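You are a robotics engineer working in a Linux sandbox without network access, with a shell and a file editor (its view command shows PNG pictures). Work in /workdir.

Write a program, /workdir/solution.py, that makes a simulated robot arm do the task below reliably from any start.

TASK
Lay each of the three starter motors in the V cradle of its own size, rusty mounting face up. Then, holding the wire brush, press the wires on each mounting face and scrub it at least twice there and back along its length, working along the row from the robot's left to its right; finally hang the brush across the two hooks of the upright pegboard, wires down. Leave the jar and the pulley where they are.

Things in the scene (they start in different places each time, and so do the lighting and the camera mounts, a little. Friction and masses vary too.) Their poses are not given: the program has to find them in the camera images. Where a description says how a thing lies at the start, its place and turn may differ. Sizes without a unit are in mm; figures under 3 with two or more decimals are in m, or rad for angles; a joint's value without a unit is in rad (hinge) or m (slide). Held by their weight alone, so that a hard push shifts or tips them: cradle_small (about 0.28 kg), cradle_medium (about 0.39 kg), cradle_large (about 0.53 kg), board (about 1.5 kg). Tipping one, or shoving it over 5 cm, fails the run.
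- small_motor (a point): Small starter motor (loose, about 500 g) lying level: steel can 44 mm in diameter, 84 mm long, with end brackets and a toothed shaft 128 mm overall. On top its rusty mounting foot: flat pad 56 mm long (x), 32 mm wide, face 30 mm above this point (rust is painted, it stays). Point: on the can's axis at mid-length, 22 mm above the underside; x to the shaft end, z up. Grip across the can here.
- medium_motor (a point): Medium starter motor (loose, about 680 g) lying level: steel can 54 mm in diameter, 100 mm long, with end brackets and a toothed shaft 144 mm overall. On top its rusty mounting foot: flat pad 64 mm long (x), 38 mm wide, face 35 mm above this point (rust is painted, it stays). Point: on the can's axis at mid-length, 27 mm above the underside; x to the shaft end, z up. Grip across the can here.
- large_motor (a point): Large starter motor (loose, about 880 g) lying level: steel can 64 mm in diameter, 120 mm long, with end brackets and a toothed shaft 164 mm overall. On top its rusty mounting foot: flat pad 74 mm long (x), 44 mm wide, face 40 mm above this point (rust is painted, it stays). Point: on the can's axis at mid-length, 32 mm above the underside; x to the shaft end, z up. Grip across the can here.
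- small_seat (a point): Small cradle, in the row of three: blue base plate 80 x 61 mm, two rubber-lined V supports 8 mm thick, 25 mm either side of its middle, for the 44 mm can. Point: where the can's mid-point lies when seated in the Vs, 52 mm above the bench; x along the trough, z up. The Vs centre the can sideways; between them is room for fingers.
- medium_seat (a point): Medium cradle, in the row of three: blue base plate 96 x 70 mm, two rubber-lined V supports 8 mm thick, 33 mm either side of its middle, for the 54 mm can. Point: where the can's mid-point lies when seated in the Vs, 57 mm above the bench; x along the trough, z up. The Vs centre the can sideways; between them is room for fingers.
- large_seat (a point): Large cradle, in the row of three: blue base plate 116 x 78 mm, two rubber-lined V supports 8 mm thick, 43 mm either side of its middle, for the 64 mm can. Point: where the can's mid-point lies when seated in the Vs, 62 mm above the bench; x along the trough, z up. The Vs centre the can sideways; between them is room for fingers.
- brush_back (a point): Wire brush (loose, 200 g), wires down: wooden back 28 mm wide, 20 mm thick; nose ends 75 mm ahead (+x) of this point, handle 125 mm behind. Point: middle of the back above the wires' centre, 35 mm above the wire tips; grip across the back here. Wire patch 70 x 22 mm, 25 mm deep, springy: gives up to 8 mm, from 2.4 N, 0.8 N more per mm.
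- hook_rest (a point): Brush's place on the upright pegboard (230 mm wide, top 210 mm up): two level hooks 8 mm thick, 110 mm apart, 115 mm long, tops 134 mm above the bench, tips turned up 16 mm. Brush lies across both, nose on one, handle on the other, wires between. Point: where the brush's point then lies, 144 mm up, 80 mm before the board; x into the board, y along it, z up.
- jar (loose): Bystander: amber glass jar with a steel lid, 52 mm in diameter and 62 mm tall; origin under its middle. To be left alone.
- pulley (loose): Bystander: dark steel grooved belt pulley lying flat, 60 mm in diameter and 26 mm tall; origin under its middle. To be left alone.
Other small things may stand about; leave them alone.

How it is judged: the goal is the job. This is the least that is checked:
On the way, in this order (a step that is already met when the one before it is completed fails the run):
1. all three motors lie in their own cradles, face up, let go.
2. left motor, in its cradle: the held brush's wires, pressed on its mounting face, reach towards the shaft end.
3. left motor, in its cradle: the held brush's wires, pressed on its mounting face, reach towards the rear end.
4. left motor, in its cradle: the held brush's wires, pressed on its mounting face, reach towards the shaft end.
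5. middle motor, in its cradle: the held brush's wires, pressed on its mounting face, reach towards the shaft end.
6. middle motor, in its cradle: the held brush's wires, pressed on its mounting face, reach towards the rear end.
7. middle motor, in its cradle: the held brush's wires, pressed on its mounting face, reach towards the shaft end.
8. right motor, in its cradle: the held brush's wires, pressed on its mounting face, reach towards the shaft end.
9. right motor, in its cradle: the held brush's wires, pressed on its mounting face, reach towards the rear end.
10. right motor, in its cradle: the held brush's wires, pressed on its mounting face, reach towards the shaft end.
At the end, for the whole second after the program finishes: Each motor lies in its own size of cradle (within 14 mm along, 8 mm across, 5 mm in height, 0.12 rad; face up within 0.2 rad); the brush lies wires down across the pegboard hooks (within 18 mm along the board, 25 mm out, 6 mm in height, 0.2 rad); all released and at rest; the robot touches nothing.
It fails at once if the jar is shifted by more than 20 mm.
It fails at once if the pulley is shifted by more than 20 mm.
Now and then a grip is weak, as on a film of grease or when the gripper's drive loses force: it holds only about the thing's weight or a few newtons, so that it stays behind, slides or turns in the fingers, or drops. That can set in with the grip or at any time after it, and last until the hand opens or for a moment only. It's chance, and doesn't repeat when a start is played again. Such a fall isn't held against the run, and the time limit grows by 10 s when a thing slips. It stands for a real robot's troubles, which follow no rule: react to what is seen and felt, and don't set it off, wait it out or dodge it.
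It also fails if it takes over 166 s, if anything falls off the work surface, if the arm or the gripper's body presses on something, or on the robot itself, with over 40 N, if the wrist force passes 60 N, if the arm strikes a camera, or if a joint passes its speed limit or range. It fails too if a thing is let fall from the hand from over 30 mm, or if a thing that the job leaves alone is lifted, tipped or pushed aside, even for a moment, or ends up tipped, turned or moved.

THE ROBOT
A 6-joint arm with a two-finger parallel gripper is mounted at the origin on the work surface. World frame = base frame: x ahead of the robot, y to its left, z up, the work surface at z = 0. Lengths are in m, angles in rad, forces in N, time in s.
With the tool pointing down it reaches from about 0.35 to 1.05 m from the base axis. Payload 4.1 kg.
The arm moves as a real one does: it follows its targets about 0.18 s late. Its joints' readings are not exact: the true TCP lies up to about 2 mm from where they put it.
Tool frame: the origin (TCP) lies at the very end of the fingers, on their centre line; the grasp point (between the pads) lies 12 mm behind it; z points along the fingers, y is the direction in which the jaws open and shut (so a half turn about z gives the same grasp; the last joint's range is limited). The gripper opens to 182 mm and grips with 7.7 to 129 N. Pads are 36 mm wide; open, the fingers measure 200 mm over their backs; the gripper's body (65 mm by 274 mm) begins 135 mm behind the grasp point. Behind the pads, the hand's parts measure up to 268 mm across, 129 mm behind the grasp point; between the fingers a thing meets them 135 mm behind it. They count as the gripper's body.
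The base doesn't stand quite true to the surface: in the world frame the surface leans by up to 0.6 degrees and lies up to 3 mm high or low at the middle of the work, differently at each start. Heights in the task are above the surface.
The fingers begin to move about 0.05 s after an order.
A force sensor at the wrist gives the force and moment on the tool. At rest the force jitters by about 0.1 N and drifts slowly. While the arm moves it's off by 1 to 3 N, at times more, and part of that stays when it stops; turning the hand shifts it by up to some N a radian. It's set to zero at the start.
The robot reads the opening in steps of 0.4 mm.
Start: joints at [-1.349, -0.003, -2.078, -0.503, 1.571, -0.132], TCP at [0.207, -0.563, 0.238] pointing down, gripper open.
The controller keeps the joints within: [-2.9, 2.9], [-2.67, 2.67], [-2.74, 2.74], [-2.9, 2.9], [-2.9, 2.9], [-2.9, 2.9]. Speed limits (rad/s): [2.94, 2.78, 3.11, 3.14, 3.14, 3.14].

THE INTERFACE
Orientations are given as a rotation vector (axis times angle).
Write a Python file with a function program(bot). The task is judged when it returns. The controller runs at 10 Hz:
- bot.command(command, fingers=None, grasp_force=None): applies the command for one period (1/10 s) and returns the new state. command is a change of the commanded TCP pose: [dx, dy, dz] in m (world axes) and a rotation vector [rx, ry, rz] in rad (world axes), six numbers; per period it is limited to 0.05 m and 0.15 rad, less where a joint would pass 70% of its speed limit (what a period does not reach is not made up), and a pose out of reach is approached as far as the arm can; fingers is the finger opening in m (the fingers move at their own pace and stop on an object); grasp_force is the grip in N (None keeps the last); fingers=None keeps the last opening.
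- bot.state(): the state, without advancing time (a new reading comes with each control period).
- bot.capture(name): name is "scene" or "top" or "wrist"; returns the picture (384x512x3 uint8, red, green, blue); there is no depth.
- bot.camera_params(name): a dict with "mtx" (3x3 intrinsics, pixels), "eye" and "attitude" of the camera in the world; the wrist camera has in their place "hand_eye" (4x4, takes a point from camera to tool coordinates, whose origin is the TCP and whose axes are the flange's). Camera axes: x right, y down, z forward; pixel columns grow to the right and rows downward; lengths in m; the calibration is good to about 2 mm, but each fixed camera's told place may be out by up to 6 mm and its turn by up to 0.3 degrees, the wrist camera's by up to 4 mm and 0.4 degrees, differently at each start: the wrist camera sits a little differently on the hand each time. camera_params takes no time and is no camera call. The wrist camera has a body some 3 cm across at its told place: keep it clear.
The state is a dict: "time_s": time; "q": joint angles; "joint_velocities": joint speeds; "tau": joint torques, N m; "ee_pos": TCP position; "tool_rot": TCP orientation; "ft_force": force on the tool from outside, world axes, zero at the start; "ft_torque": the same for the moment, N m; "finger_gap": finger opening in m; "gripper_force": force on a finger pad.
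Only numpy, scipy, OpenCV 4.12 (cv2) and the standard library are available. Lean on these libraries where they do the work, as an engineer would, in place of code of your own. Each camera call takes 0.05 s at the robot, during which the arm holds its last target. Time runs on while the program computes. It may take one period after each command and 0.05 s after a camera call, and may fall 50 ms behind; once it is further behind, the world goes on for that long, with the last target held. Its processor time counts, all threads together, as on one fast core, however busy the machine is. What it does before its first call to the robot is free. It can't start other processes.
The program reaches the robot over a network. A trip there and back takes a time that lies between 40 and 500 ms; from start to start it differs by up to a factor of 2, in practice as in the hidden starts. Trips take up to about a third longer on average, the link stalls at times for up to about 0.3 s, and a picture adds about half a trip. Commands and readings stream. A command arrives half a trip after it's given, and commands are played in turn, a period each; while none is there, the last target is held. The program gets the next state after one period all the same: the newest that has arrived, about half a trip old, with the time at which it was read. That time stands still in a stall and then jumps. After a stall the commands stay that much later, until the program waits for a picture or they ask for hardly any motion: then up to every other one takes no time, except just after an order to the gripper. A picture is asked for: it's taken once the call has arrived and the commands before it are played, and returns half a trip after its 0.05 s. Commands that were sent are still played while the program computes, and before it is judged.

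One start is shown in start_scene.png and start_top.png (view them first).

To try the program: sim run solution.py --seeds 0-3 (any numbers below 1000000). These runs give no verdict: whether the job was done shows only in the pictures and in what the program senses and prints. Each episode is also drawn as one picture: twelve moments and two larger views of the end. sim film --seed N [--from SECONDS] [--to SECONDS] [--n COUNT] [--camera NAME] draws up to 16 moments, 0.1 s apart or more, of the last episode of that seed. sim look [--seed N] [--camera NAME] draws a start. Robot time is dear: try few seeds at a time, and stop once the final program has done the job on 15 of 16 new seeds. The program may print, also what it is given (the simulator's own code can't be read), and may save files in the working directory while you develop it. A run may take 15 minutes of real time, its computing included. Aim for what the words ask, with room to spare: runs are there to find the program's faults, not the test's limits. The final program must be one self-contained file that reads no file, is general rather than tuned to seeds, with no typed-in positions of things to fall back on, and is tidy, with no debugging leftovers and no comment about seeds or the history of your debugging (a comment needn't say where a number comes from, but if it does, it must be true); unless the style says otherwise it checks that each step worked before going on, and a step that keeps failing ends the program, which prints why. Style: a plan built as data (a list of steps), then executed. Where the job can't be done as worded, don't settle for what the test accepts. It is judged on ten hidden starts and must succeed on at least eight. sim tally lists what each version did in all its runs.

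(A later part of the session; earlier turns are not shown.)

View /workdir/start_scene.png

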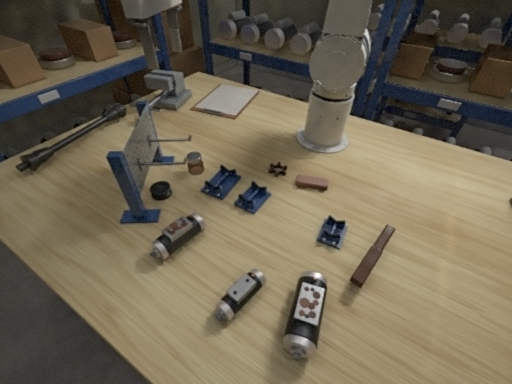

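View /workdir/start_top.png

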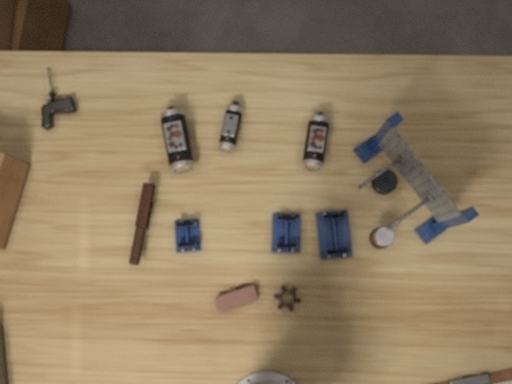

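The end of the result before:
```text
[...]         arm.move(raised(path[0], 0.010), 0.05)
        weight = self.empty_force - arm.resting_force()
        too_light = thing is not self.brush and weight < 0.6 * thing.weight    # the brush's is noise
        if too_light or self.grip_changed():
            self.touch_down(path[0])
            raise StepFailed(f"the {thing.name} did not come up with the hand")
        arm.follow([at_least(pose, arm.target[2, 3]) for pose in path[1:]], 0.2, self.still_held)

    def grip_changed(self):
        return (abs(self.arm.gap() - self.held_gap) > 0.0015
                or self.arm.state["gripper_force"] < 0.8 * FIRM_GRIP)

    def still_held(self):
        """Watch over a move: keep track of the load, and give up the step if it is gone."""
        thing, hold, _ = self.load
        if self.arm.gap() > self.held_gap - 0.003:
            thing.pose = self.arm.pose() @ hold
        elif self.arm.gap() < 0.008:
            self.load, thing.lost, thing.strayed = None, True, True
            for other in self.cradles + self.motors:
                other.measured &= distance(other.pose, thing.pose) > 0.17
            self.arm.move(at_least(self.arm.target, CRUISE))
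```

```bash
cd /workdir && sed -n 1,450p solution.py
```

```bash
cd /workdir && sed -n 450,880p solution.py
```

```bash
cd /workdir && sed -n '880,$p' solution.py
```

```text
"""Seat three starter motors in their cradles, scrub their faces and hang up the brush.

Things are found by fitting their outlines to the pictures: roughly in the top
camera's, then closely in the wrist camera's.  The job is a list of steps (see
make_plan); each step checks its own result and is tried again if that is wrong.
Poses are 4x4 matrices; units are m, rad, N and s.
"""
import itertools
from collections import namedtuple

import cv2
import numpy as np
from numpy.linalg import inv, norm
from scipy.optimize import least_squares, linear_sum_assignment
from scipy.spatial.transform import Rotation

cv2.setNumThreads(1)


class StepFailed(Exception):
    """A step's check showed that it did not work."""


# ---------------------------------------------------------------- poses

AHEAD = np.array([1.0, 0.0])
DOWN = np.diag([1.0, -1.0, -1.0, 1.0])      # the tool pointing down, in a level frame


def frame(position=(0, 0, 0), rotvec=(0, 0, 0)):
    pose = np.eye(4)
    pose[:3, :3] = cv2.Rodrigues(np.array(rotvec, float))[0]
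    pose[:3, 3] = position
    return pose


def turn(x=0.0, y=0.0, z=0.0):
    return frame(rotvec=(x, y, z))


def level(position, yaw):
    return frame(position, (0, 0, yaw))


def shifted(pose, offset):
    return frame(offset) @ pose


def raised(pose, height):
    return shifted(pose, (0, 0, height))


def at_height(pose, z):
    return raised(pose, z - pose[2, 3])


def at_least(pose, z):
    return at_height(pose, max(z, pose[2, 3]))


def transform(pose, points):
    return np.asarray(points) @ pose[:3, :3].T + pose[:3, 3]


def yaw_of(pose):
    return np.arctan2(pose[1, 0], pose[0, 0])


def roll_of(pose):
    return np.arctan2(pose[2, 1], pose[2, 2])


def levelled(pose):
    return level(pose[:3, 3], yaw_of(pose))


def distance(pose, other):
    """The level distance between two poses."""
    return norm(pose[:2, 3] - other[:2, 3])


def difference(start, end):
    """Shift and rotation vector, in world axes, from one pose to another."""
    rotation = Rotation.from_matrix(end[:3, :3] @ start[:3, :3].T)
    return np.r_[end[:3, 3] - start[:3, 3], rotation.as_rotvec()]


def moved(pose, change):
    """The pose after a shift and a rotation in world axes."""
    result = frame(pose[:3, 3] + change[:3], change[3:])
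    result[:3, :3] = result[:3, :3] @ pose[:3, :3]
    return result


def facing(pose, direction):
    """The pose or its half turn about z, whichever has x more along the direction."""
    return pose if pose[:2, 0] @ direction[:2] >= 0 else pose @ turn(z=np.pi)


def tool_for(place, hold):
    """The tool pose, facing ahead, that puts the held thing at the place, either way round."""
    return facing(place, AHEAD if hold[0, 0] > -0.5 else -AHEAD) @ inv(hold)


def is_near(pose, goal, tolerances):
    error = difference(np.eye(4), inv(goal) @ facing(pose, goal[:2, 0]))
    return np.all(np.abs(error) < tolerances)


def nearby(pose, spread=0.1):
    """The pose, and the same turned a little either way."""
    return [moved(pose, np.array([0, 0, 0, 0, 0, yaw]))
            for yaw in np.arange(-spread, spread + 0.01, 0.05)]


def box(*ranges):
    """Lowest and highest corner of the box with these x, y and z ranges."""
    return np.array(ranges).T


def gap_to_box(points, corners):
    return norm(points - np.clip(points, *corners), axis=-1).min()


def grid(xs, ys, zs):
    return np.array(list(itertools.product(xs, ys, zs)))


# ---------------------------------------------------------------- the things
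# outline(eye) gives short edge pieces in the thing's frame, as seen from eye.
# Each piece has the side that is lower in the thing's channel on its left.

def trace(corners, spacing=0.005):
    """Cut a closed polygon into short pieces: an array (piece, end, xyz)."""
    corners = np.asarray(corners, float)
    sides = np.roll(corners, -1, axis=0) - corners
    counts = np.maximum(1, np.rint(norm(sides, axis=1) / spacing)).astype(int)
    pieces = np.repeat(sides / counts[:, None], counts, axis=0)
    ends = corners[0] + np.cumsum(pieces, axis=0)
    return np.stack([ends - pieces, ends], axis=1)


def rectangle(length, width, centre):
    signs = np.array([[1, -1, 0], [1, 1, 0], [-1, 1, 0], [-1, -1, 0]])
    return signs * (length / 2, width / 2, 0) + centre


# How far a fit may be expected to move: along a thing's x, y, z, then about them.
ON_BENCH = (0.02, 0.02, 0, 0, 0, 0.3)
ON_BENCH_ANY_HEIGHT = (0.02, 0.02, 0.005, 0, 0, 0.3)
IN_HAND = (0.02, 0.005, 0.02, 0, 0, 0.05)

# Allowed error along, across, in height (as far as a picture tells it), and about those axes.
SEATED = (0.008, 0.004, 0.015, 0.12, 0.15, 0.06)
IN_TROUGH = (0.030, 0.009, 0.008, 0.8, 0.08, 0.12)
HUNG = (0.010, 0.015, 0.020, 0.15, 0.15, 0.10)


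class Thing:
    """Something to be found; height is that of its frame when it rests on the bench."""
    yaw_step = 0.2

    def __init__(self, name, channel, height):
        self.name, self.channel, self.height = name, channel, height
        self.pose = None
        self.measured = False   # seen closely since anything last touched it or fell near it

    def yaws(self):
        return np.arange(-np.pi / 2, np.pi / 2, self.yaw_step)

    def ways_round(self, pose):
        """The poses that look much like this one."""
        return [pose]


class Cradle(Thing):
    """Frame: the middle of the base plate's top, x along the trough."""

    def __init__(self, size, length, width, seat_height):
        super().__init__(f"{size} cradle", "warmth", 0.004)
        self.plate = trace(rectangle(length, width, (0, 0, 0)))
        self.seat_height = seat_height

    def outline(self, eye):
        return self.plate

    def seat(self):
        return at_height(self.pose, self.seat_height)

    def surface(self):
        """Points on the plate and over the V supports."""
        plate = self.plate[::2, 0]
        supports = 0.7 * plate + (0, 0, self.seat_height - 0.018)
        return transform(self.pose, np.r_[plate, supports])


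class Board(Thing):
    """Frame: midway between the tops of the two feet, x into the board."""
    yaw_step = 0.1

    def __init__(self):
        super().__init__("pegboard", "warmth", 0.008)
        parts = []
        for side in (-1, 1):
            parts += [rectangle(0.100, 0.046, (0, side * 0.123, 0)),            # foot
                      rectangle(0.030, 0.022, (0, side * 0.126, 0.204)),        # top of the post
                      rectangle(0.115, 0.008, (-0.078, side * 0.055, 0.122))]   # hook
        self.edges = np.concatenate([trace(part, 0.007) for part in parts])

    def outline(self, eye):
        return self.edges

    def ways_round(self, pose):
        return [pose, pose @ turn(z=np.pi)]

    def posts(self):
        return [self.pose @ frame(point) for point in grid([0], [-0.123, 0, 0.123], [0, 0.2])]

    def rest(self):
        """The brush's pose on the hooks."""
        return at_height(self.pose @ level((-0.098, 0, 0), np.pi / 2), 0.144)

    def surface(self):
        """Points on the parts that the hand could meet."""
        heights, sides = np.linspace(0.084, 0.204, 5), (-0.059, -0.051, 0.051, 0.059)
        return transform(self.pose, np.r_[
            grid((-0.015, 0.015), (-0.137, 0.115, 0.137), heights),
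            grid([-0.018], np.linspace(-0.1, 0.1, 7), heights[::2]),
            grid(np.linspace(-0.135, -0.035, 6), sides, (0.119, 0.125)),
            grid([-0.141], sides, (0.13, 0.142))])


class Loose(Thing):
    """Something to be carried."""
    leans = (0, 0.15, -0.2, 0.35, -0.35, 0.5, -0.5, 0.7)    # of the hand, about the jaws' axis
    grips = [(0, 0)]            # where to take it: shift along x, tilt of the hand about x
    rolls = [0]                 # how it can rest on the bench
    middle = (0, 0, 0)

    def __init__(self, name, channel, height, width, mass):
        super().__init__(name, channel, height)
        self.width, self.weight = width, 9.81 * mass
        self.home = None        # where it lay at the start: a free place to put it down
        self.lost = False       # it left the hand, and pose only tells where
        self.doubtful = False   # its outline fitted the last picture poorly
        self.strayed = False    # it fell and is not yet put right: mind its neighbours

    def is_plausible(self, view, pose):
        return pose[2, 3] > self.height - 0.015

    def rest_on(self, heights):
        """Set the pose level at one of these heights, if that is what the picture showed."""
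        for height in heights:
            if abs(self.pose[2, 3] - height) < 0.015 and abs(self.pose[2, 0]) < 0.15:
                self.pose = at_height(levelled(self.pose), height) @ turn(x=roll_of(self.pose))
                return True
        self.pose = at_least(self.pose, self.height)
        return False

    def grip_depth(self, lean, tilt=0.0):
        """How far the fingertips go past its middle, staying clear of the bench."""
        dip = 0.018 * abs(np.sin(lean)) + self.width / 2 * abs(np.sin(tilt))
        return frame((0, 0, np.clip((self.height - 0.010 - dip) / np.cos(lean), 0.004, 0.013)))

    def grip_poses(self):
        """Tool poses that grip it where it lies, best first, each with the width gripped."""
        for lean, (shift, tilt) in itertools.product(self.leans, self.grips):
            yield (facing(self.pose, AHEAD) @ frame((shift, 0, 0), (tilt, 0, 0))
                   @ turn(y=lean) @ DOWN @ self.grip_depth(lean, tilt)), self.width


class Motor(Loose):
    """Frame: the middle of the can, x along it, z out of the mounting face."""
    freedom = (0.02, 0.02, 0.01, 0.3, 0.1, 0.3)
    grips = [(0, 0), (0, -0.17), (0, 0.17)]
    rolls = [0, 1.65, -1.65]    # on its feet, or on either side with the pad's edge down
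    tilts = [(0, 0), (0.4, 0), (-0.4, 0), (0, 0.35), (0, -0.35)]

    def __init__(self, size, mass, diameter, length, pad, face, cradle):
        super().__init__(f"{size} motor", "light", diameter / 2, diameter, mass)
        self.radius, self.length, self.pad, self.face = diameter / 2, length, pad, face
        self.cradle = Cradle(size, *cradle)
        both = np.array([-1, 1])
        self.boxes = [box(both * (length / 2 + 0.015), both * self.radius, both * self.radius),
                      box(both * (length / 2 + 0.032), both * 0.012, both * 0.012),
                      box(both * pad[0] / 2, both * pad[1] / 2, (0, face))]
        self.pad_edges = trace(rectangle(*pad, (0, 0, face))[::-1])

    def outline(self, eye):
        direction, spread = np.arctan2(eye[1], eye[2]), np.arccos(self.radius / norm(eye[1:]))
        angles = direction + np.arcsin(np.linspace(-1, 1, 11) * np.sin(spread))
        arc = np.c_[np.full(11, self.length / 2),
                    self.radius * np.sin(angles), self.radius * np.cos(angles)]
        can = trace(np.r_[arc, arc[::-1] * (-1, 1, 1)])
        if abs(direction) < 1.0:
            return np.r_[can, self.pad_edges]
        # From the side, the mounting foot cuts a notch into the dark can.
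        notch = (np.abs(can[:, :, 0].mean(axis=1)) < self.pad[0] / 2) & (can[:, 0, 2] > 0)
        half = self.pad[1] / 2
        can[notch, :, 1:] = np.sign(direction) * half, np.sqrt(self.radius ** 2 - half ** 2)
        return can

    def ways_round(self, pose):
        return [pose, pose @ turn(x=-2 * roll_of(pose))] if is_on_side(pose) else [pose]

    def is_plausible(self, view, pose):
        """Face up, its middle is brighter than its ends; on its side, as dark; never blue."""
        spread, end = np.linspace(-0.4, 0.4, 7), self.length / 2 - 0.005
        top = levelled(pose) @ frame((0, 0, self.radius))
        middle = view.colour(top, grid(spread * self.pad[0], spread * self.pad[1], [0.004]))
        ends = view.colour(top, grid((-end, end), spread * self.width, [-0.004]))
        bright = middle[0] > 1.2 * ends[0] or middle[0] > 0.65
        return (super().is_plausible(view, pose) and middle[2] < 1.7 * middle[0]
                and bright != is_on_side(pose))

    def grip_poses(self):
        """On its side it is best gripped end to end, so that leaning the hand over rights it."""
        if not is_on_side(self.pose):
            return super().grip_poses()
        roll = roll_of(self.pose)
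        side = np.sign(roll)

        def by_ends(lean):
            return (self.pose @ frame((0.01, 0, 0), (side * lean - roll, 0, 0))
                    @ turn(z=-side * np.pi / 2) @ DOWN @ self.grip_depth(lean)), self.length + 0.044

        def across(lean):
            return (self.pose @ frame((0, 0, 0.004), (-side * np.pi / 2, 0, 0))
                    @ turn(y=lean) @ DOWN @ self.grip_depth(lean)), self.radius + self.face

        return [*map(by_ends, (0.8, 0.6, 0.35)), *map(across, self.leans),
                *map(by_ends, (0, -0.3, -0.6))]

    def place_for(self, hold):
        """Where it goes in this grip: into its cradle, as nearly face up as the hand can lean.

        If that is not near enough, it goes back to where it started, to be gripped anew.
        """
        lean = np.arctan2(hold[2, 1], -hold[2, 2])
        roll = np.clip(lean, -0.9, 0.9) - lean
        if abs(roll) > 0.5 or abs(hold[1, 2]) > 0.7:
            return facing(self.home, AHEAD) @ turn(x=np.sign(roll) * self.rolls[1])
        return facing(self.cradle.seat(), AHEAD) @ turn(x=roll)

    def is_on_cradle(self):
        return distance(self.pose, self.cradle.pose) < 0.05

    def is_seated(self):
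        return is_near(self.pose, self.cradle.seat(), SEATED)

    def stroke(self):
        """The shift from the middle of the face to where a scrubbing stroke turns."""
        return levelled(self.pose)[:3, 0] * 0.42 * self.pad[0]

    def surface(self):
        reach = self.length / 2 + 0.014
        can = [(x, self.radius * np.sin(angle), self.radius * np.cos(angle))
               for x in np.linspace(-reach, reach, 11) for angle in np.arange(12) * np.pi / 6]
        return transform(self.pose, np.r_[can, self.pad_edges[::2, 0], [(reach + 0.018, 0, 0)]])

    def gap_to(self, pose, other):
        """Room between this motor, if it lay at the pose, and another where it lies."""
        points = transform(inv(pose), other.surface())
        return min(gap_to_box(points, part) for part in self.boxes)


def is_on_side(pose):
    return abs(roll_of(pose)) > 1.0


class Brush(Loose):
    """Frame: the middle of the back above the wires, x to the nose."""
    yaw_step = 0.1
    freedom = (0.02, 0.02, 0.01, 0, 0.1, 0.3)
    middle = (-0.025, 0, 0)
    grips = [(0, 0), (-0.025, 0)]
    tilts = [(0, 0), (0, 0.35), (0, -0.35)]
    boxes = [box((-0.125, 0.075), (-0.014, 0.014), (-0.01, 0.01)),
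             box((-0.035, 0.035), (-0.011, 0.011), (-0.035, 0))]

    def __init__(self):
        super().__init__("brush", "pallor", 0.035, 0.028, 0.2)
        side = np.array([[-0.125, -0.012, 0.008], [-0.035, -0.012, 0.008],
                         [-0.035, -0.014, 0.008], [0.075, -0.014, 0.008]])
        self.corners = np.r_[side, side[::-1] * (1, -1, 1)]
        self.edges = trace(self.corners)

    def outline(self, eye):
        return self.edges

    def ways_round(self, pose):
        return [pose, pose @ level((-0.05, 0, 0), np.pi)]

    def surface(self):
        return transform(self.pose, self.edges[::2, 0])


class BrushNose(Brush):
    """The part of the held brush that the fingers do not hide from the wrist camera."""

    def __init__(self):
        super().__init__()
        edges = trace(self.corners, 0.002)
        self.edges = edges[edges[:, :, 0].min(axis=1) > 0.025]


# ---------------------------------------------------------------- vision

# Mixes of log(offset + red, green, blue) that are low on the cans, on blue paint and on the brush.
CHANNELS = {"light": (1.0, (0, 12, 32)), "warmth": (0.5, (60, 0, -60)), "pallor": (0.1, (-60, 63, 0))}


class View:
    """A picture with the pose of its camera."""

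    def __init__(self, image, mtx, camera, usable=None):
        self.image, self.mtx, self.camera = image, np.asarray(mtx), camera
        self.eye = camera[:3, 3]
        self.usable = np.ones(image.shape[:2], bool) if usable is None else usable
        rgb = cv2.GaussianBlur(image.astype(np.float32), (0, 0), 0.8)
        self.colours = rgb / np.median(rgb[::4, ::4][self.usable[::4, ::4]], axis=0)
        self.cache = {}

    def halved(self):
        return View(cv2.pyrDown(self.image), np.diag([0.5, 0.5, 1]) @ self.mtx,
                    self.camera, self.usable[::2, ::2])

    def gradients(self, channel):
        """The channel's gradient (about 1 on a faint edge), and the same limited to length 1."""
        if channel not in self.cache:
            offset, mix = CHANNELS[channel]
            values = np.log(offset + self.colours) @ np.float32(mix)
            slopes = [cv2.Sobel(values, cv2.CV_32F, dx, 1 - dx, scale=1 / 8) * self.usable
                      for dx in (1, 0)]
            length = np.sqrt(slopes[0] ** 2 + slopes[1] ** 2 + 6)
            self.cache[channel] = np.dstack(slopes), np.dstack(slopes) / length[..., None]
        return self.cache[channel]

    def project(self, points):
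        rays = (points - self.eye) @ (self.camera[:3, :3] @ self.mtx.T)
        return rays[..., :2] / rays[..., 2:]

    def on_plane(self, pixel, z):
        ray = self.camera[:3, :3] @ np.linalg.solve(self.mtx, (*pixel, 1))
        return self.eye + ray * (z - self.eye[2]) / ray[2]

    def shows(self, point):
        pixel = self.project(point)
        return np.all((pixel >= 0) & (pixel < self.usable.shape[::-1]))
```

```text

    def colour(self, pose, points):
        """The median colour, relative to the bench's, at points given in the pose's frame."""
        pixels = np.float32([self.project(transform(pose, points))])
        return np.median(cv2.remap(self.colours, pixels, None, cv2.INTER_LINEAR)[0], axis=0)

    def edges(self, thing, pose):
        """Points of the outline in the thing's frame, their pixels and their normals."""
        pieces = thing.outline(transform(inv(pose), self.eye))
        ends = self.project(transform(pose, pieces))
        along = ends[:, 1] - ends[:, 0]
        normals = along[:, ::-1] * (-1, 1) / (norm(along, axis=1, keepdims=True) + 1e-9)
        return pieces.mean(axis=1), ends.mean(axis=1), normals

    def slide(self, thing, pose, reach):
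        """Score and pose of the best level shift of up to reach."""
        _, pixels, normals = self.edges(thing, pose)
        pixels = np.rint(pixels).astype(int)
        corner, size = pixels.min(axis=0), np.ptp(pixels, axis=0) + 1
        template = np.zeros((size[1], size[0], 2), np.float32)
        template[tuple((pixels - corner).T[::-1])] = normals / len(normals)
        span = int(reach * self.mtx[0, 0] / (self.eye[2] - pose[2, 3])) + 1
        window = cv2.warpAffine(self.gradients(thing.channel)[1],
                                np.column_stack([np.eye(2), span - corner]),
                                (size + 2 * span).tolist(), flags=cv2.INTER_NEAREST)
        _, score, _, best = cv2.minMaxLoc(cv2.matchTemplate(window, template, cv2.TM_CCORR))
        position = self.on_plane(self.project(pose[:3, 3]) + best - span, pose[2, 3])
        return score, shifted(pose, position - pose[:3, 3])

    def nearest_edges(self, thing, pixels, normals, span):
        """Distance to the strongest edge along each normal, and whether it is a real one."""
        steps = np.arange(-span, span + 0.1, 0.2)
        lines = np.float32(pixels[:, None] + steps[:, None] * normals[:, None])
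        slopes = cv2.remap(self.gradients(thing.channel)[0], lines, None, cv2.INTER_CUBIC)
        profiles = (slopes @ normals[..., None])[..., 0]
        peaks = profiles.argmax(axis=1)
        return steps[peaks], (profiles.max(axis=1) > 1) & (peaks > 0) & (peaks < len(steps) - 1)

    def refine(self, thing, pose, freedom):
        """Snap the outline to the picture; the score is the share of it that lies on edges."""
        axes = np.diag(freedom)[np.nonzero(freedom)]
        for span in (3, 2):
            points, pixels, normals = self.edges(thing, pose)
            distances, real = self.nearest_edges(thing, pixels, normals, span)

            def changed(amounts):
                return pose @ frame(*np.split(amounts @ axes, 2))

            def misfit(amounts):
                motion = self.project(transform(changed(amounts), points)) - pixels
                return np.r_[((motion * normals).sum(axis=1) - distances)[real], amounts]

            pose = changed(least_squares(misfit, np.zeros(len(axes)), loss="soft_l1",
                                         f_scale=0.5, max_nfev=6).x)
        distances, real = self.nearest_edges(thing, *self.edges(thing, pose)[1:], 2)
        return np.mean(real * np.exp(-(distances / 1.2) ** 2)), pose

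    def fit(self, thing, guesses, reach, freedom=ON_BENCH, keep=2):
        """Score and pose of the best fit that starts from one of the guesses."""
        rough = sorted((self.slide(thing, guess, reach) for guess in guesses), key=score_of)
        return max((self.refine(thing, pose, freedom) for _, pose in rough[-keep:]), key=score_of)

    def search(self, thing, count=1, avoid=(), tile=0.26):
        """The best fits of a thing on the bench in front of the robot, away from given poses."""
        rough, small = [], self.halved()
        for x, y in itertools.product(np.arange(1.3, 4) * tile, np.arange(-2, 3) * tile):
            if self.shows((x, y, thing.height)):
                rough += [small.slide(thing, level((x, y, thing.height), yaw), 0.52 * tile)
                          for yaw in thing.yaws()]
        fits = []
        for _, pose in apart(rough, 2 * count + 2, avoid, 0.015):
            guesses = [way @ turn(z=share * thing.yaw_step)
                       for way in thing.ways_round(pose) for share in (-0.5, 0, 0.5)]
            fits.append(self.fit(thing, guesses, 0.02, keep=1))
        return apart(fits, count, avoid)

    def rummage(self, thing, near, avoid):
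        """The best fit of a thing that has fallen about there and may lie anyhow."""
        small, rough = self.halved(), []
        rests = [(0, roll) for roll in thing.rolls] + [(rise, 0) for rise in (0.03, 0.06, 0.09)]
        for (rise, roll), yaw, reach in itertools.product(rests, thing.yaws(), (0.06, 0.17)):
            start = level((*near[:2, 3], thing.height + rise), yaw) @ turn(x=roll)
            rough.append(small.slide(thing, start, reach))
        fits = []
        for _, pose in apart(self.plausible(thing, rough), 4, avoid, 0.01):
            for roll in thing.rolls:
                guesses = [way @ turn(z=share * thing.yaw_step) @ turn(*tilt) @ turn(x=roll)
                           for way in thing.ways_round(levelled(pose))
                           for share in (-0.4, 0, 0.4) for tilt in thing.tilts]
                fits.append(self.fit(thing, guesses, 0.02, thing.freedom))
        return max([(0, near), *self.plausible(thing, fits)], key=score_of)

    def plausible(self, thing, fits):
        return [(score, pose) for score, pose in fits if thing.is_plausible(self, pose)]


def score_of(fit):
    return fit[0]


def accept(thing, fit, least_score):
    if score_of(fit) < least_score:
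        raise StepFailed(f"the {thing.name} cannot be made out")
    thing.pose = fit[1]


def apart(fits, count, avoid=(), spacing=0.055):
    """The best fits that are at different places, and not at those to avoid."""
    chosen = []
    for score, pose in sorted(fits, key=score_of, reverse=True):
        if (len(chosen) < count and all(distance(pose, other) > 0.045 for other in avoid)
                and all(distance(pose, other) > spacing for _, other in chosen)):
            chosen.append((score, pose))
    return chosen


def find_cradles(view, cradles, avoid):
    """Fits of the cradles (small to large) to the three bluest patches on the bench."""
    blue = np.log((view.colours[..., 2] + 0.05) / (view.colours[..., 0] + 0.05))
    per_metre = view.mtx[0, 0] / view.eye[2]
    patches = cv2.blur(blue, (int(0.05 * per_metre),) * 2)
    for pose in avoid:
        cv2.circle(patches, np.int32(view.project(pose[:3, 3])), int(0.09 * per_metre), 0, -1)
    places = []
    for _ in cradles:
        _, strength, _, peak = cv2.minMaxLoc(patches)
        mask = cv2.morphologyEx(np.uint8(blue > 0.55 * strength), cv2.MORPH_OPEN, np.ones((5, 5)))
        labels = cv2.connectedComponents(mask)[1]
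        patch = cv2.findNonZero(np.uint8(labels == labels[peak[::-1]]))
        corners = np.array([view.on_plane(corner, cradles[0].height)
                            for corner in cv2.boxPoints(cv2.minAreaRect(patch))])
        along = max(corners[1] - corners[0], corners[2] - corners[1], key=norm)
        places.append((len(patch), level(corners.mean(axis=0), np.arctan2(along[1], along[0]))))
        cv2.circle(patches, np.int32(patch.mean(axis=(0, 1))), int(0.075 * per_metre), 0, -1)
    return [view.fit(cradle, [pose], 0.005)
            for cradle, (_, pose) in zip(cradles, sorted(places, key=score_of))]


def find_motors(view, motors, avoid):
    """Fits of the motors, each at a place of its own."""
    places = apart([fit for motor in motors for fit in view.search(motor, 2, avoid)], 5)
    fits = [[view.fit(motor, [pose], 0.02) for _, pose in places] for motor in motors]
    pairs = linear_sum_assignment([list(map(score_of, row)) for row in fits], maximize=True)
    return [fits[row][column] for row, column in zip(*pairs)]


# ---------------------------------------------------------------- the arm

PERIOD = 0.1
BODY = box((-0.035, 0.035), (-0.137, 0.137), (-0.30, -0.141))
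CAMERA_BODY = box((0.055, 0.10), (-0.045, 0.0), (-0.27, -0.22))
WRIST = box((-0.06, 0.06), (-0.06, 0.06), (-0.42, -0.25))
LEAST_SPAN = 0.181          # the elbow reaches its stop at 0.176


def elbow_span(tool):
    """Distance from the shoulder to the fourth joint, which the elbow's range limits."""
    wrist = tool[:3, 3] - 0.3155 * tool[:3, 2]
    azimuth = np.arctan2(wrist[1], wrist[0]) - np.arcsin(min(1, 0.0787 / norm(wrist[:2])))
    plane = np.array([[np.cos(azimuth), np.sin(azimuth), 0], [0, 0, 1]])
    link = (plane @ tool[:3, 2])[::-1] * (-1, 1)
    return norm(plane @ wrist - 0.2227 * link / norm(link) - (0, 0.3116))


class Arm:
    """Smooth moves, the gripper and the cameras, over a link with delay."""

    def __init__(self, bot):
        self.bot = bot
        self.state = bot.state()
        self.fresh = True       # the last step brought a new reading
        self.target = self.pose()
        self.opening = self.gap()
        self.wrist_mtx = bot.camera_params("wrist")["mtx"]
        self.hand_eye = np.array(bot.camera_params("wrist")["hand_eye"])

    def pose(self):
        return frame(self.state["ee_pos"], self.state["tool_rot"])

    def gap(self):
        return self.state["finger_gap"]

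    def upward_force(self):
        return self.state["ft_force"][2]

    def step(self, target=None, **gripper):
        target = self.target if target is None else target
        before = self.state["time_s"]
        self.state = self.bot.command(difference(self.target, target), **gripper)
        self.fresh = self.state["time_s"] > before
        self.target = target

    def wait_for(self, condition, seconds, readings=2):
        """Hold still until the condition is true in successive readings; False on time-out."""
        run = 0
        for _ in range(round(seconds / PERIOD)):
            self.step()
            run = run + self.fresh if condition() else 0
            if run >= readings:
                return True
        return False

    def move(self, goal, speed=0.45, watch=None):
        """Go straight to the goal, calling watch() after every period."""
        start, change = self.target, difference(self.target, goal)
        length, angle = norm(change[:3]), norm(change[3:])
        shoulder_turn = (length + 0.3 * norm(change[3:5])) / elbow_span(moved(start, change / 2))
        duration = max(1.5 * length / speed, 1.2 * angle, shoulder_turn, 2 * np.sqrt(length))
        for share in np.linspace(0, 1, int(duration / PERIOD + 1.9))[1:]:
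            self.step(moved(start, change * share ** 2 * (3 - 2 * share)))
            if watch:
                watch()

    def follow(self, path, speed=0.45, watch=None):
        for goal in path:
            self.move(goal, speed, watch)

    def settle(self):
        """Wait until the arm rests at its target, making up motion that was lost."""
        def arrived():
            error = difference(self.target, self.pose())
            return (norm(error[:3]) < 0.004 and norm(error[3:]) < 0.015
                    and np.abs(self.state["joint_velocities"]).max() < 0.02)

        for _ in range(2):
            if self.wait_for(arrived, 2.0, readings=1):
                return
            goal, self.target = self.target, self.pose()
            self.move(goal, 0.05)
        raise StepFailed("the arm does not reach its target")

    def resting_force(self):
        """The upward force once the arm has come to rest."""
        self.settle()
        forces = [self.upward_force()]
        for _ in range(2):
            self.step()
            forces.append(self.upward_force())
        return np.median(forces)

    def lower(self, goal, force, watch):
        """Creep down to about the goal; True once the upward force passes the given one."""
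        while True:
            height = self.target[2, 3] - goal[2, 3]
            speed = np.clip(2.5 * (height - 0.002), 0.006, 0.04)
            if self.upward_force() > force + (3.0 if speed > 0.012 else 0.0):   # motion adds noise
                return True
            if height < -0.018:
                return False
            error = goal[:2, 3] - self.state["ee_pos"][:2]
            trim = 0.2 * (error - np.clip(error, -0.0008, 0.0008))
            self.step(shifted(self.target, self.fresh * np.r_[trim, -speed * PERIOD]))
            watch()

    def open(self, opening, wait=False):
        self.opening = opening
        self.step(fingers=opening)
        if wait and not self.wait_for(lambda: abs(self.gap() - opening) < 0.004, 3.0, readings=1):
            raise StepFailed("the fingers do not open")

    def close(self, force):
        self.step(fingers=0.0, grasp_force=force)
        return self.wait_for(lambda: self.state["gripper_force"] > 0.8 * force, 1.5)

    def top_view(self):
        camera = self.bot.camera_params("top")
        return View(self.bot.capture("top"), camera["mtx"],
                    frame(camera["eye"], camera["attitude"]))

    def wrist_view(self):
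        self.settle()
        image = self.bot.capture("wrist")
        self.state = self.bot.state()
        rim = self.wrist_mtx @ transform(inv(self.hand_eye), (BODY[1, 0], 0, BODY[1, 2]))
        usable = np.ones(image.shape[:2], bool)
        usable[int(rim[1] / rim[2]):] = False
        return View(image, self.wrist_mtx, self.pose() @ self.hand_eye, usable)


# ---------------------------------------------------------------- keeping clear of the pegboard

ROOM = 0.012        # clearance wanted in slow moves

# A held thing, its pose in the tool frame, and the opening that frees it.
Load = namedtuple("Load", "thing hold opening")


class Planner:
    """Picks tool paths that keep the hand and its load away from a cloud of points."""

    def __init__(self, points):
        self.points = points

    def clearance(self, path, opening, load):
        """The least distance to the points along the path; negative if it is out of reach."""
        poses = [path[-1]]
        for start, end in zip(path, path[1:]):
            change = difference(start, end)
            count = int(norm(change[:3]) / 0.015 + norm(change[3:]) / 0.15) + 1
            poses += [moved(start, change * i / count) for i in range(count)]
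        spare = min(map(elbow_span, poses)) - LEAST_SPAN
        if spare < 0:
            return spare
        points = np.concatenate([transform(inv(pose), self.points) for pose in poses])
        reach = opening / 2 + 0.009
        fingers = box((-0.02, 0.02), (-reach, reach), (BODY[1, 2], 0))
        gaps = [gap_to_box(points, part) for part in (BODY, CAMERA_BODY, WRIST, fingers)]
        if load:
            points = transform(inv(load.hold), points)
            gaps += [gap_to_box(points, part) for part in load.thing.boxes]
        return min(gaps)

    def way_out(self, pose, height, opening, load):
        """Clearance and path from a grip pose up to the height, sidestepping a hook if need be."""
        sidesteps = [(0, 0, 0), (0.04, 0, 0.033), (-0.04, 0, 0.033)]
        if load:
            sidesteps += [(0, 0.03, 0.033), (-0.03, 0.03, 0.033)]
        if pose[2, 3] > 0.03:       # at a cradle, where the side towards the robot is free
            sidesteps += [(-0.07, 0, 0.005), (-0.11, 0, 0.005)]
        free = raised(pose, 0.012)
        at_grip = self.clearance([pose, free], opening, None)

        def options():
            for sidestep in sidesteps:
                aside = shifted(free, transform(turn(z=yaw_of(pose)), sidestep))
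                path = [free, aside, at_least(aside, height)]
                clearance = min(at_grip, self.clearance(path, opening, load))
                yield clearance, [pose, *path] if any(sidestep) else [pose, path[-1]]

        return first_clear(options(), min(ROOM, at_grip))

    def route(self, start, goal, opening, load):
        """Path between two poses that both lie above the things on the bench."""
        def paths():
            yield [start, goal]
            middle = moved(start, difference(start, goal) / 2)
            away = (middle[:3, 3] - self.points.mean(axis=0)) * (1, 1, 0)
            top = max(start[2, 3], goal[2, 3])
            for height in (top, top + 0.07, top + 0.14):
                ends = at_height(start, height), at_height(goal, height)
                yield [start, *ends, goal]
                for detour in (0.06, 0.14):
                    via = at_height(shifted(middle, away * detour / norm(away)), height)
                    yield [start, ends[0], via, ends[1], goal]

        at_ends = min(self.clearance([pose], opening, load) for pose in (start, goal))
        return first_clear(((self.clearance(way, opening, load), way) for way in paths()),
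                           min(0.03, at_ends - 0.001))[1]


def first_clear(options, wanted):
    """The first (clearance, option) with the wanted clearance, failing that the clearest."""
    tried = []
    for option in options:
        if score_of(option) >= wanted:
            return option
        tried.append(option)
    return max(tried, key=score_of)


# ---------------------------------------------------------------- the job

TIME_LIMIT = 166
CRUISE = 0.13           # fingertip height that clears a seated motor
FIRM_GRIP = 30.0
LOOKING_OPENING = 0.075  # keeps the fingers out of the middle of the picture
PRESS = 0.0035          # how much further the wires are pressed once they are felt to touch


class Job:
    """What is known about the scene, and the actions the plan is made of."""

    def __init__(self, bot):
        self.arm = Arm(bot)
        self.motors = [
            Motor("small", 0.50, 0.044, 0.084, (0.056, 0.032), 0.030, (0.080, 0.061, 0.052)),
            Motor("medium", 0.68, 0.054, 0.100, (0.064, 0.038), 0.035, (0.096, 0.070, 0.057)),
            Motor("large", 0.88, 0.064, 0.120, (0.074, 0.044), 0.040, (0.116, 0.078, 0.062))]
        self.cradles = [motor.cradle for motor in self.motors]
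        self.brush, self.nose, self.board = Brush(), BrushNose(), Board()
        self.scene_camera = bot.camera_params("scene")["eye"] + grid(*[(-0.03, 0.03)] * 3)
        self.planner = None
        self.load = None            # a Load while something is held
        self.held_gap = None        # the opening when it was gripped
        self.empty_force = None     # the upward force just before that
        self.nose_in_hand = None    # the brush as the wrist camera first saw it in the hand

    # ---- looking

    def survey(self):
        """Find everything roughly, from above."""
        view = self.arm.top_view()
        accept(self.board, view.search(self.board)[0], 0.15)
        accept(self.brush, view.search(self.brush)[0], 0.35)
        avoid = self.board.posts()
        for cradle, fit in zip(self.cradles, find_cradles(view, self.cradles, avoid)):
            accept(cradle, fit, 0.2)
        fits = find_motors(view, self.motors, avoid + [cradle.pose for cradle in self.cradles])
        if len(fits) < len(self.motors):
            raise StepFailed("fewer than three motors are to be seen")
        for motor, fit in zip(self.motors, fits):
            accept(motor, fit, 0.35)
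        self.keep_clear_of(self.board)
        for thing in [*self.motors, self.brush]:
            thing.home = thing.pose

    def keep_clear_of(self, *things):
        self.planner = Planner(np.concatenate([self.scene_camera, *(t.surface() for t in things)]))

    def travel(self, goal, watch=None):
        path = self.planner.route(self.arm.target, goal, self.arm.opening, self.load)
        self.arm.follow(path, watch=watch)

    def view_of(self, pose, height=CRUISE, twist=0.0):
        """A picture taken with the wrist camera straight above the pose."""
        spot = facing(levelled(pose), AHEAD) @ turn(z=twist)
        tool = at_height(spot @ DOWN @ frame(-self.arm.hand_eye[:3, 3]),
                         max(height, pose[2, 3] + 0.065))
        options = (raised(tool, rise) for rise in (0, 0.025, 0.055, 0.11))
        self.travel(first_clear(((self.planner.clearance([option], self.arm.opening, None), option)
                                 for option in options), 0.025)[1])
        return self.arm.wrist_view()

    def calibrate(self):
        """Correct the wrist camera's place: a cradle must not seem to move as the hand turns."""
        self.arm.open(LOOKING_OPENING)
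        self.arm.move(at_least(self.arm.target, 0.27))
        cradle = max(self.cradles, key=lambda cradle: cradle.pose[1, 3])
        seen, axes = [], []
        for twist in (-0.75, 0.75):
            view = self.view_of(cradle.pose, twist=twist)
```

```text
            view = self.view_of(cradle.pose, twist=twist)
            accept(cradle, view.fit(cradle, nearby(cradle.pose), 0.03), 0.35)
            seen.append(cradle.pose[:2, 3])
            axes.append(self.arm.pose()[:2, :2])
        offset = np.linalg.solve(axes[0] - axes[1], seen[1] - seen[0])
        if norm(offset) > 0.012:
            raise StepFailed("the two views of the cradle disagree")
        self.arm.hand_eye[:2, 3] += offset
        cradle.pose, cradle.measured = shifted(cradle.pose, (*axes[1] @ offset, 0)), True

    def measure_board(self):
        view = self.view_of(self.board.pose @ frame((-0.03, 0, 0)), height=0.25)
        accept(self.board, view.fit(self.board, nearby(self.board.pose), 0.03, ON_BENCH_ANY_HEIGHT),
               0.2)
        self.keep_clear_of(self.board)

    def measure_cradle(self, cradle):
        if not cradle.measured:
            view = self.view_of(cradle.pose)
            accept(cradle, view.fit(cradle, nearby(cradle.pose, 0.7), 0.05), 0.3)
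            cradle.measured = True

    def measure(self, thing):
        """Look closely at a motor or the brush; search for it if it is not as last known."""
        for guess in self.whereabouts(thing):
            view = self.view_of(guess @ frame(thing.middle))
            guesses = [pose for way in thing.ways_round(guess) for pose in nearby(way)]
            score, pose = view.fit(thing, guesses, 0.03, thing.freedom)
            if score > 0.48 and thing.is_plausible(view, pose):
                thing.pose, thing.lost, thing.measured = pose, False, True
                thing.doubtful = score < 0.65
                return view
        raise StepFailed(f"the {thing.name} cannot be made out")

    def whereabouts(self, thing):
        """Poses that the thing may have, from ever wider searches."""
        others = [motor.pose for motor in self.motors if thing not in (motor, self.brush)]
        if not thing.lost:
            yield thing.pose
        score, pose = self.view_of(thing.pose, height=0.24).rummage(thing, thing.pose, others)
        if score > 0.35:
            yield pose
            yield self.arm.wrist_view().rummage(thing, pose, others)[1]
        self.travel(at_height(self.board.pose @ DOWN, 0.28))    # out of the top camera's way
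        self.arm.settle()
        pose = self.arm.top_view().search(thing, avoid=others)[0][1]
        yield pose
        yield self.arm.wrist_view().rummage(thing, pose, others)[1]

    # ---- picking up and putting down

    def carry_height(self, load):
        """The tool height at which the load passes over the motors."""
        top = max(motor.pose[2, 3] + motor.face for motor in self.motors if motor is not load.thing)
        return max(top, 0.07) + 0.02 + load.thing.height + load.hold[2, 3]

    def way_out(self, pose, load):
        height = max(self.carry_height(load) if load else CRUISE, pose[2, 3] + 0.07)
        return self.planner.way_out(pose, height, load.opening if load else self.arm.opening, load)

    def choose_grip(self, thing, room_for_work):
        """The first grip with room both here and where it goes: clearance, (tool, width, load)."""
        neighbours = Planner(np.concatenate(
            [other.surface() for other in [*self.motors, *self.cradles, self.brush]
             if distance(other.pose, thing.pose) > 0.015]))

        def options():
            for tool, width in thing.grip_poses():
                hold = inv(tool) @ thing.pose
                across_can = thing is not self.brush and width == thing.width
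                load = Load(thing, hold, width + (0.011 if across_can else 0.018))
                room = min(self.way_out(tool, load)[0], room_for_work(load))
                if thing.strayed:       # its neighbours may be brushed past, unlike the pegboard
                    room = min(room, 0.006 + neighbours.clearance([tool], load.opening, None))
                yield room, (tool, width, load)

        return first_clear(options(), ROOM)

    def grip(self, thing, room_for_work):
        """Reach down to the thing and close the fingers on it."""
        arm = self.arm
        clearance, (tool, width, load) = self.choose_grip(thing, room_for_work)
        if clearance < 0.001:
            raise StepFailed(f"there is no room to handle the {thing.name}")
        thing.measured = False
        arm.open(load.opening)
        path = self.way_out(tool, None)[1][::-1]
        self.travel(path[0])
        self.empty_force = arm.resting_force()

        def unobstructed():
            if arm.upward_force() > self.empty_force + 10:
                arm.step(raised(arm.pose(), 0.005))
                arm.move(at_least(arm.target, path[0][2, 3]))
                raise StepFailed(f"the fingers met something on the way to the {thing.name}")

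        if clearance < 0.008 or thing.doubtful:
            arm.follow([at_least(pose, tool[2, 3] + 0.06) for pose in path], 0.1, unobstructed)
            arm.move(tool, 0.022, unobstructed)
        else:
            arm.follow(path, 0.18, unobstructed)
        arm.settle()
        if not arm.close(FIRM_GRIP) or abs(arm.gap() - width) > 0.005:
            gap = arm.gap()
            self.let_go()
            raise StepFailed(f"no firm grip on the {thing.name} (opening {gap * 1000:.0f} mm)")
        hold = inv(arm.pose()) @ thing.pose
        hold[1, 3] = load.hold[1, 3]        # the jaws centre it
        self.load, self.held_gap = load._replace(hold=hold), arm.gap()

    def lift(self):
        """Raise the load, after weighing it just off its support."""
        arm, thing = self.arm, self.load.thing
        path = self.way_out(arm.target, self.load)[1]
        arm.move(raised(path[0], 0.010), 0.05)
        weight = self.empty_force - arm.resting_force()
        too_light = thing is not self.brush and weight < 0.6 * thing.weight    # the brush's is noise
        if too_light or self.grip_changed():
            self.touch_down(path[0])
            raise StepFailed(f"the {thing.name} did not come up with the hand")
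        arm.follow([at_least(pose, arm.target[2, 3]) for pose in path[1:]], 0.2, self.still_held)

    def grip_changed(self):
        return (abs(self.arm.gap() - self.held_gap) > 0.0015
                or self.arm.state["gripper_force"] < 0.8 * FIRM_GRIP)

    def still_held(self):
        """Watch over a move: keep track of the load, and give up the step if it is gone."""
        thing, hold, _ = self.load
        if self.arm.gap() > self.held_gap - 0.003:
            thing.pose = self.arm.pose() @ hold
        elif self.arm.gap() < 0.008:
            self.load, thing.lost, thing.strayed = None, True, True
            for other in self.cradles + self.motors:
                other.measured &= distance(other.pose, thing.pose) > 0.17
            self.arm.move(at_least(self.arm.target, CRUISE))
            self.arm.open(self.arm.opening)
            raise StepFailed(f"the {thing.name} slipped out of the hand")

    def lead_in(self, goal):
        """A waypoint from which a motor comes to its cradle lengthwise, passing over no other.

        Should it slip, it then lands flat on the bench or in the trough instead of rolling off.
        """
        if self.load.thing is self.brush or distance(self.arm.target, goal) < 0.1:
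            return []
        lane = max(cradle.pose[0, 3] for cradle in self.cradles) + 0.15
        for ahead in np.linspace(lane - goal[0, 3], 0.04, 5):
            point = shifted(goal, ahead * turn(z=yaw_of(goal))[:3, 0])
            if self.planner.clearance([self.arm.target, point, goal],
                                      self.arm.opening, self.load) > 0.025:
                return [point]
        return []

    def put_down(self, place, slipped=False):
        """Carry the load to the place, set it down by feel and let go."""
        arm, (thing, hold, _) = self.arm, self.load
        tool = tool_for(place, hold)
        path = self.way_out(tool, self.load)[1][::-1]
        if distance(arm.target, tool) > 0.05:
            arm.move(at_least(arm.target, self.carry_height(self.load)), watch=self.still_held)
        for goal in [*self.lead_in(path[0]), path[0]]:
            self.travel(goal, self.still_held)
        arm.settle()
        if distance(path[0], tool) > 0.001:
            hover = 0.012       # in from the side, under a hook
        else:
            hover = 0.045 if slipped or self.grip_changed() else 0.016
        arm.follow([at_least(pose, tool[2, 3] + hover) for pose in path], 0.15, self.still_held)
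        thing.strayed = abs(roll_of(place)) > 0.1
        self.touch_down(tool)

    def touch_down(self, tool):
        """Lower the load until it is borne, in a grip soft enough to yield, and let go."""
        arm, thing = self.arm, self.load.thing
        arm.step(grasp_force=6 + thing.weight)
        hanging = min(arm.resting_force(), self.empty_force + 1.0)
        borne = arm.lower(tool, hanging + max(3.0, 0.8 * thing.weight), self.still_held)
        arm.step(raised(arm.target, 0.001))
        self.let_go()
        if not borne:
            raise StepFailed(f"nothing was felt under the {thing.name}")

    def let_go(self):
        self.load = None
        self.arm.open(self.arm.opening, wait=True)
        self.arm.follow(self.way_out(self.arm.target, None)[1], 0.2)

    # ---- the motors

    def seating_order(self):
        """An order in which no motor is laid against a waiting one, and few are carried over one."""
        def merit(order):
            room, crossings = 0.012, 0
            for first, later in itertools.combinations(order, 2):
                room = min(room, first.gap_to(first.cradle.seat(), later))
                low, high = sorted((first.pose[1, 3], first.cradle.pose[1, 3]))
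                crossings += low - 0.06 < later.pose[1, 3] < high + 0.06
            return room, -crossings

        return max(itertools.permutations(self.motors), key=merit)

    def measure_motor(self, motor):
        """Look at the motor and, if it lies off its seat, at whether the cradle has shifted."""
        view, cradle = self.measure(motor), motor.cradle
        if motor.is_on_cradle() and not motor.is_seated():
            score, pose = view.fit(cradle, nearby(cradle.pose, 0.4), 0.03)
            if score > 0.35:
                cradle.pose = pose
            if is_near(motor.pose, cradle.seat(), IN_TROUGH):   # then it shows the cradle's line
                line = at_height(levelled(motor.pose), cradle.height)
                cradle.pose = line @ frame((transform(inv(line), cradle.pose[:3, 3])[0], 0, 0))

    def seat(self, motor):
        """Lay the motor in its cradle, unless it is seen to lie there already."""
        cradle = motor.cradle
        if not self.load:
            if not motor.lost and not motor.is_on_cradle():
                self.measure_cradle(cradle)
            if not motor.measured:
                self.measure_motor(motor)
            if motor.is_seated():
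                return
            if not motor.is_on_cradle():
                self.measure_cradle(cradle)
            motor.pose = facing(motor.pose, AHEAD)
            motor.rest_on([motor.height, cradle.seat_height])
            self.grip(motor, lambda load: self.way_out(
                tool_for(motor.place_for(load.hold), load.hold), load)[0])
            self.lift()
        cradle.measured = False
        self.put_down(motor.place_for(self.load.hold))
        self.measure_motor(motor)
        if not motor.is_seated():
            raise StepFailed(f"the {motor.name} does not yet lie true in its cradle")

    # ---- the brush

    def see_nose(self, guess):
        """Score and tool-frame pose of the held brush, from the part that the camera sees."""
        view, tool = self.arm.wrist_view(), self.arm.pose()
        score, pose = view.fit(self.nose, [tool @ guess], 0.035, IN_HAND)
        return score, inv(tool) @ pose

    def check_brush(self, support):
        """If the brush has moved in the fingers, put it down on the support for a new grip."""
        first_look = self.nose_in_hand is None
        expected = self.load.hold if first_look else self.nose_in_hand
        score, pose = self.see_nose(expected)
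        self.still_held()
        along, _, up = transform(inv(expected), pose[:3, 3])
        seen = score > 0.5
        if (self.grip_changed() or not seen or abs(along) > 0.005
                or abs(up) > (0.012 if first_look else 0.007)):
            if seen and abs(up) < 0.02:
                self.load = self.load._replace(hold=self.load.hold @ frame((along, 0, 0)))
            self.put_down(support, slipped=True)
            raise StepFailed("the brush moved in the fingers")
        if first_look:
            self.nose_in_hand = pose

    def take_brush(self):
        """Pick up the brush from wherever it lies, unless it is in the hand already."""
        if self.load:
            return
        brush = self.brush
        self.arm.open(LOOKING_OPENING)
        self.measure(brush)
        places = [self.board.rest()] + [self.on_face(motor) for motor in self.motors]
        heights = [place[2, 3] for place in places if distance(place, brush.pose) < 0.05]
        support = brush.pose if brush.rest_on([brush.height, *heights]) else brush.home
        self.grip(brush, lambda load: min(self.scrub_pose(motor, load)[0] for motor in self.motors))
        self.nose_in_hand = None
        self.lift()
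        self.check_brush(support)

    def on_face(self, motor):
        """The pose of the brush standing on the middle of a seated motor's face."""
        height = motor.cradle.seat_height + motor.face + self.brush.height
        return level((*motor.pose[:2, 3], height), yaw_of(motor.pose))

    def scrub_pose(self, motor, load):
        """Clearance and tool pose at mid-stroke; the brush goes askew if a hook is in its way."""
        face, stroke = self.on_face(motor), motor.stroke()

        def options():
            for skew in (0, 0.15, 0.3, 0.6, 0.9, 1.2, 1.45):
                for aside in (0, motor.pad[1] / 2 - 0.012):
                    tool = tool_for(shifted(face, (0, aside, 0)) @ turn(z=skew), load.hold)
                    sweep = [shifted(tool, stroke), shifted(tool, -stroke), raised(tool, 0.04)]
                    yield self.planner.clearance(sweep, self.brush.width, load), tool

        return first_clear(options(), ROOM)

    def scrub(self, motor):
        """Press the wires on the motor's face and stroke it from end to end."""
        arm = self.arm
        self.take_brush()
        tool = self.scrub_pose(motor, self.load)[1]
        above = at_least(raised(tool, 0.02), self.carry_height(self.load))
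        arm.move(at_least(arm.target, above[2, 3]), watch=self.still_held)
        self.travel(above, self.still_held)
        arm.move(raised(tool, 0.014), 0.1, self.still_held)
        free = arm.resting_force()
        touched = arm.lower(tool, free + 3.0, self.still_held)
        ends = self.rub(tool, motor.stroke(), free) if touched else 0
        motor.measured = False
        arm.move(raised(tool, 0.015), 0.1, self.still_held)
        self.check_brush(tool @ self.load.hold @ frame((0.01, 0, 0)))     # its weight is to the rear
        if ends < 5:
            raise StepFailed(f"the wires did not stay pressed on the {motor.name}")

    def rub(self, tool, stroke, free):
        """Stroke to and fro; return how many ends were reached in turn with the wires pressed.

        Joint friction makes the tool ride low one way and high the other, so each
        direction has its own height, corrected by the measured one.
        """
        arm = self.arm
        wanted = arm.state["ee_pos"][2] - PRESS
        heights = {1: wanted + 0.0013, -1: wanted - 0.0005}
        turns = [0, *[1, -1] * 3, 0]
        shares = np.concatenate([
            start + (end - start) * (1 - np.cos(np.linspace(0, np.pi, 4 + 4 * abs(end - start))[1:])) / 2
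            for start, end in zip(turns, turns[1:])])
        ends, run, last_end, along = 0, 0, 0, 0.0
        for share, advance in zip(shares, np.diff(shares, prepend=0)):
            arm.step(at_height(shifted(tool, share * stroke), heights[np.sign(advance)]))
            self.still_held()
            if self.grip_changed():
                break
            position = arm.state["ee_pos"]
            before, along = along, (position - tool[:3, 3]) @ stroke / (stroke @ stroke)
            if abs(along - before) > 0.05:
                heights[np.sign(along - before)] += 0.07 * (wanted - position[2])
            if arm.upward_force() - free < 2.0:
                run, last_end = 0, 0
            elif abs(along) > 0.75 and np.sign(along) != last_end:
                run, last_end = run + 1, np.sign(along)
            ends = max(ends, run)
        return ends

    def hang_brush(self):
        """Lay the brush across the hooks and look at how it lies."""
        self.take_brush()
        rest = self.board.rest()
        self.put_down(rest)
        self.measure(self.brush)
        if not is_near(self.brush.pose, rest, HUNG):
            raise StepFailed("the brush does not lie true on the hooks")
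        self.keep_clear_of(self.board, self.brush)

    def recheck(self, motor):
        """Make sure that the scrubbing left the motor seated, if there is time for a look."""
        if self.arm.state["time_s"] < TIME_LIMIT - 7:
            self.seat(motor)
        else:
            print(f"No time is left to look at the {motor.name} again.")


# ---------------------------------------------------------------- the plan

TRIES = 7
Step = namedtuple("Step", "name action args", defaults=[()])


def make_plan(job):
    """The whole job as a list of steps, for the scene that the survey found."""
    row = sorted(job.motors, key=lambda motor: -motor.cradle.pose[1, 3])
    return [
        Step("calibrate the wrist camera", job.calibrate),
        Step("measure the pegboard", job.measure_board),
        *[Step(f"seat the {motor.name}", job.seat, (motor,)) for motor in job.seating_order()],
        *[Step(f"check the {motor.name}", job.seat, (motor,)) for motor in row[::-1]],
        Step("take the brush", job.take_brush),
        *[Step(f"scrub the {motor.name}", job.scrub, (motor,)) for motor in row],
        Step("hang up the brush", job.hang_brush),
        *[Step(f"recheck the {motor.name}", job.recheck, (motor,)) for motor in row[::-1]],
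    ]


def execute(plan):
    """Run the steps in turn, retrying those that fail; False if one keeps failing."""
    for step in plan:
        for attempt in range(1, TRIES + 1):
            try:
                step.action(*step.args)
            except StepFailed as reason:
                print(f"{step.name}: try {attempt} failed: {reason}")
            else:
                print(f"{step.name}: done")
                break
        else:
            print(f"Stopped: could not {step.name} in {TRIES} tries.")
            return False
    return True


def program(bot):
    job = Job(bot)
    if execute([Step("survey the bench", job.survey)]) and execute(make_plan(job)):
        print("The job is done.")
```

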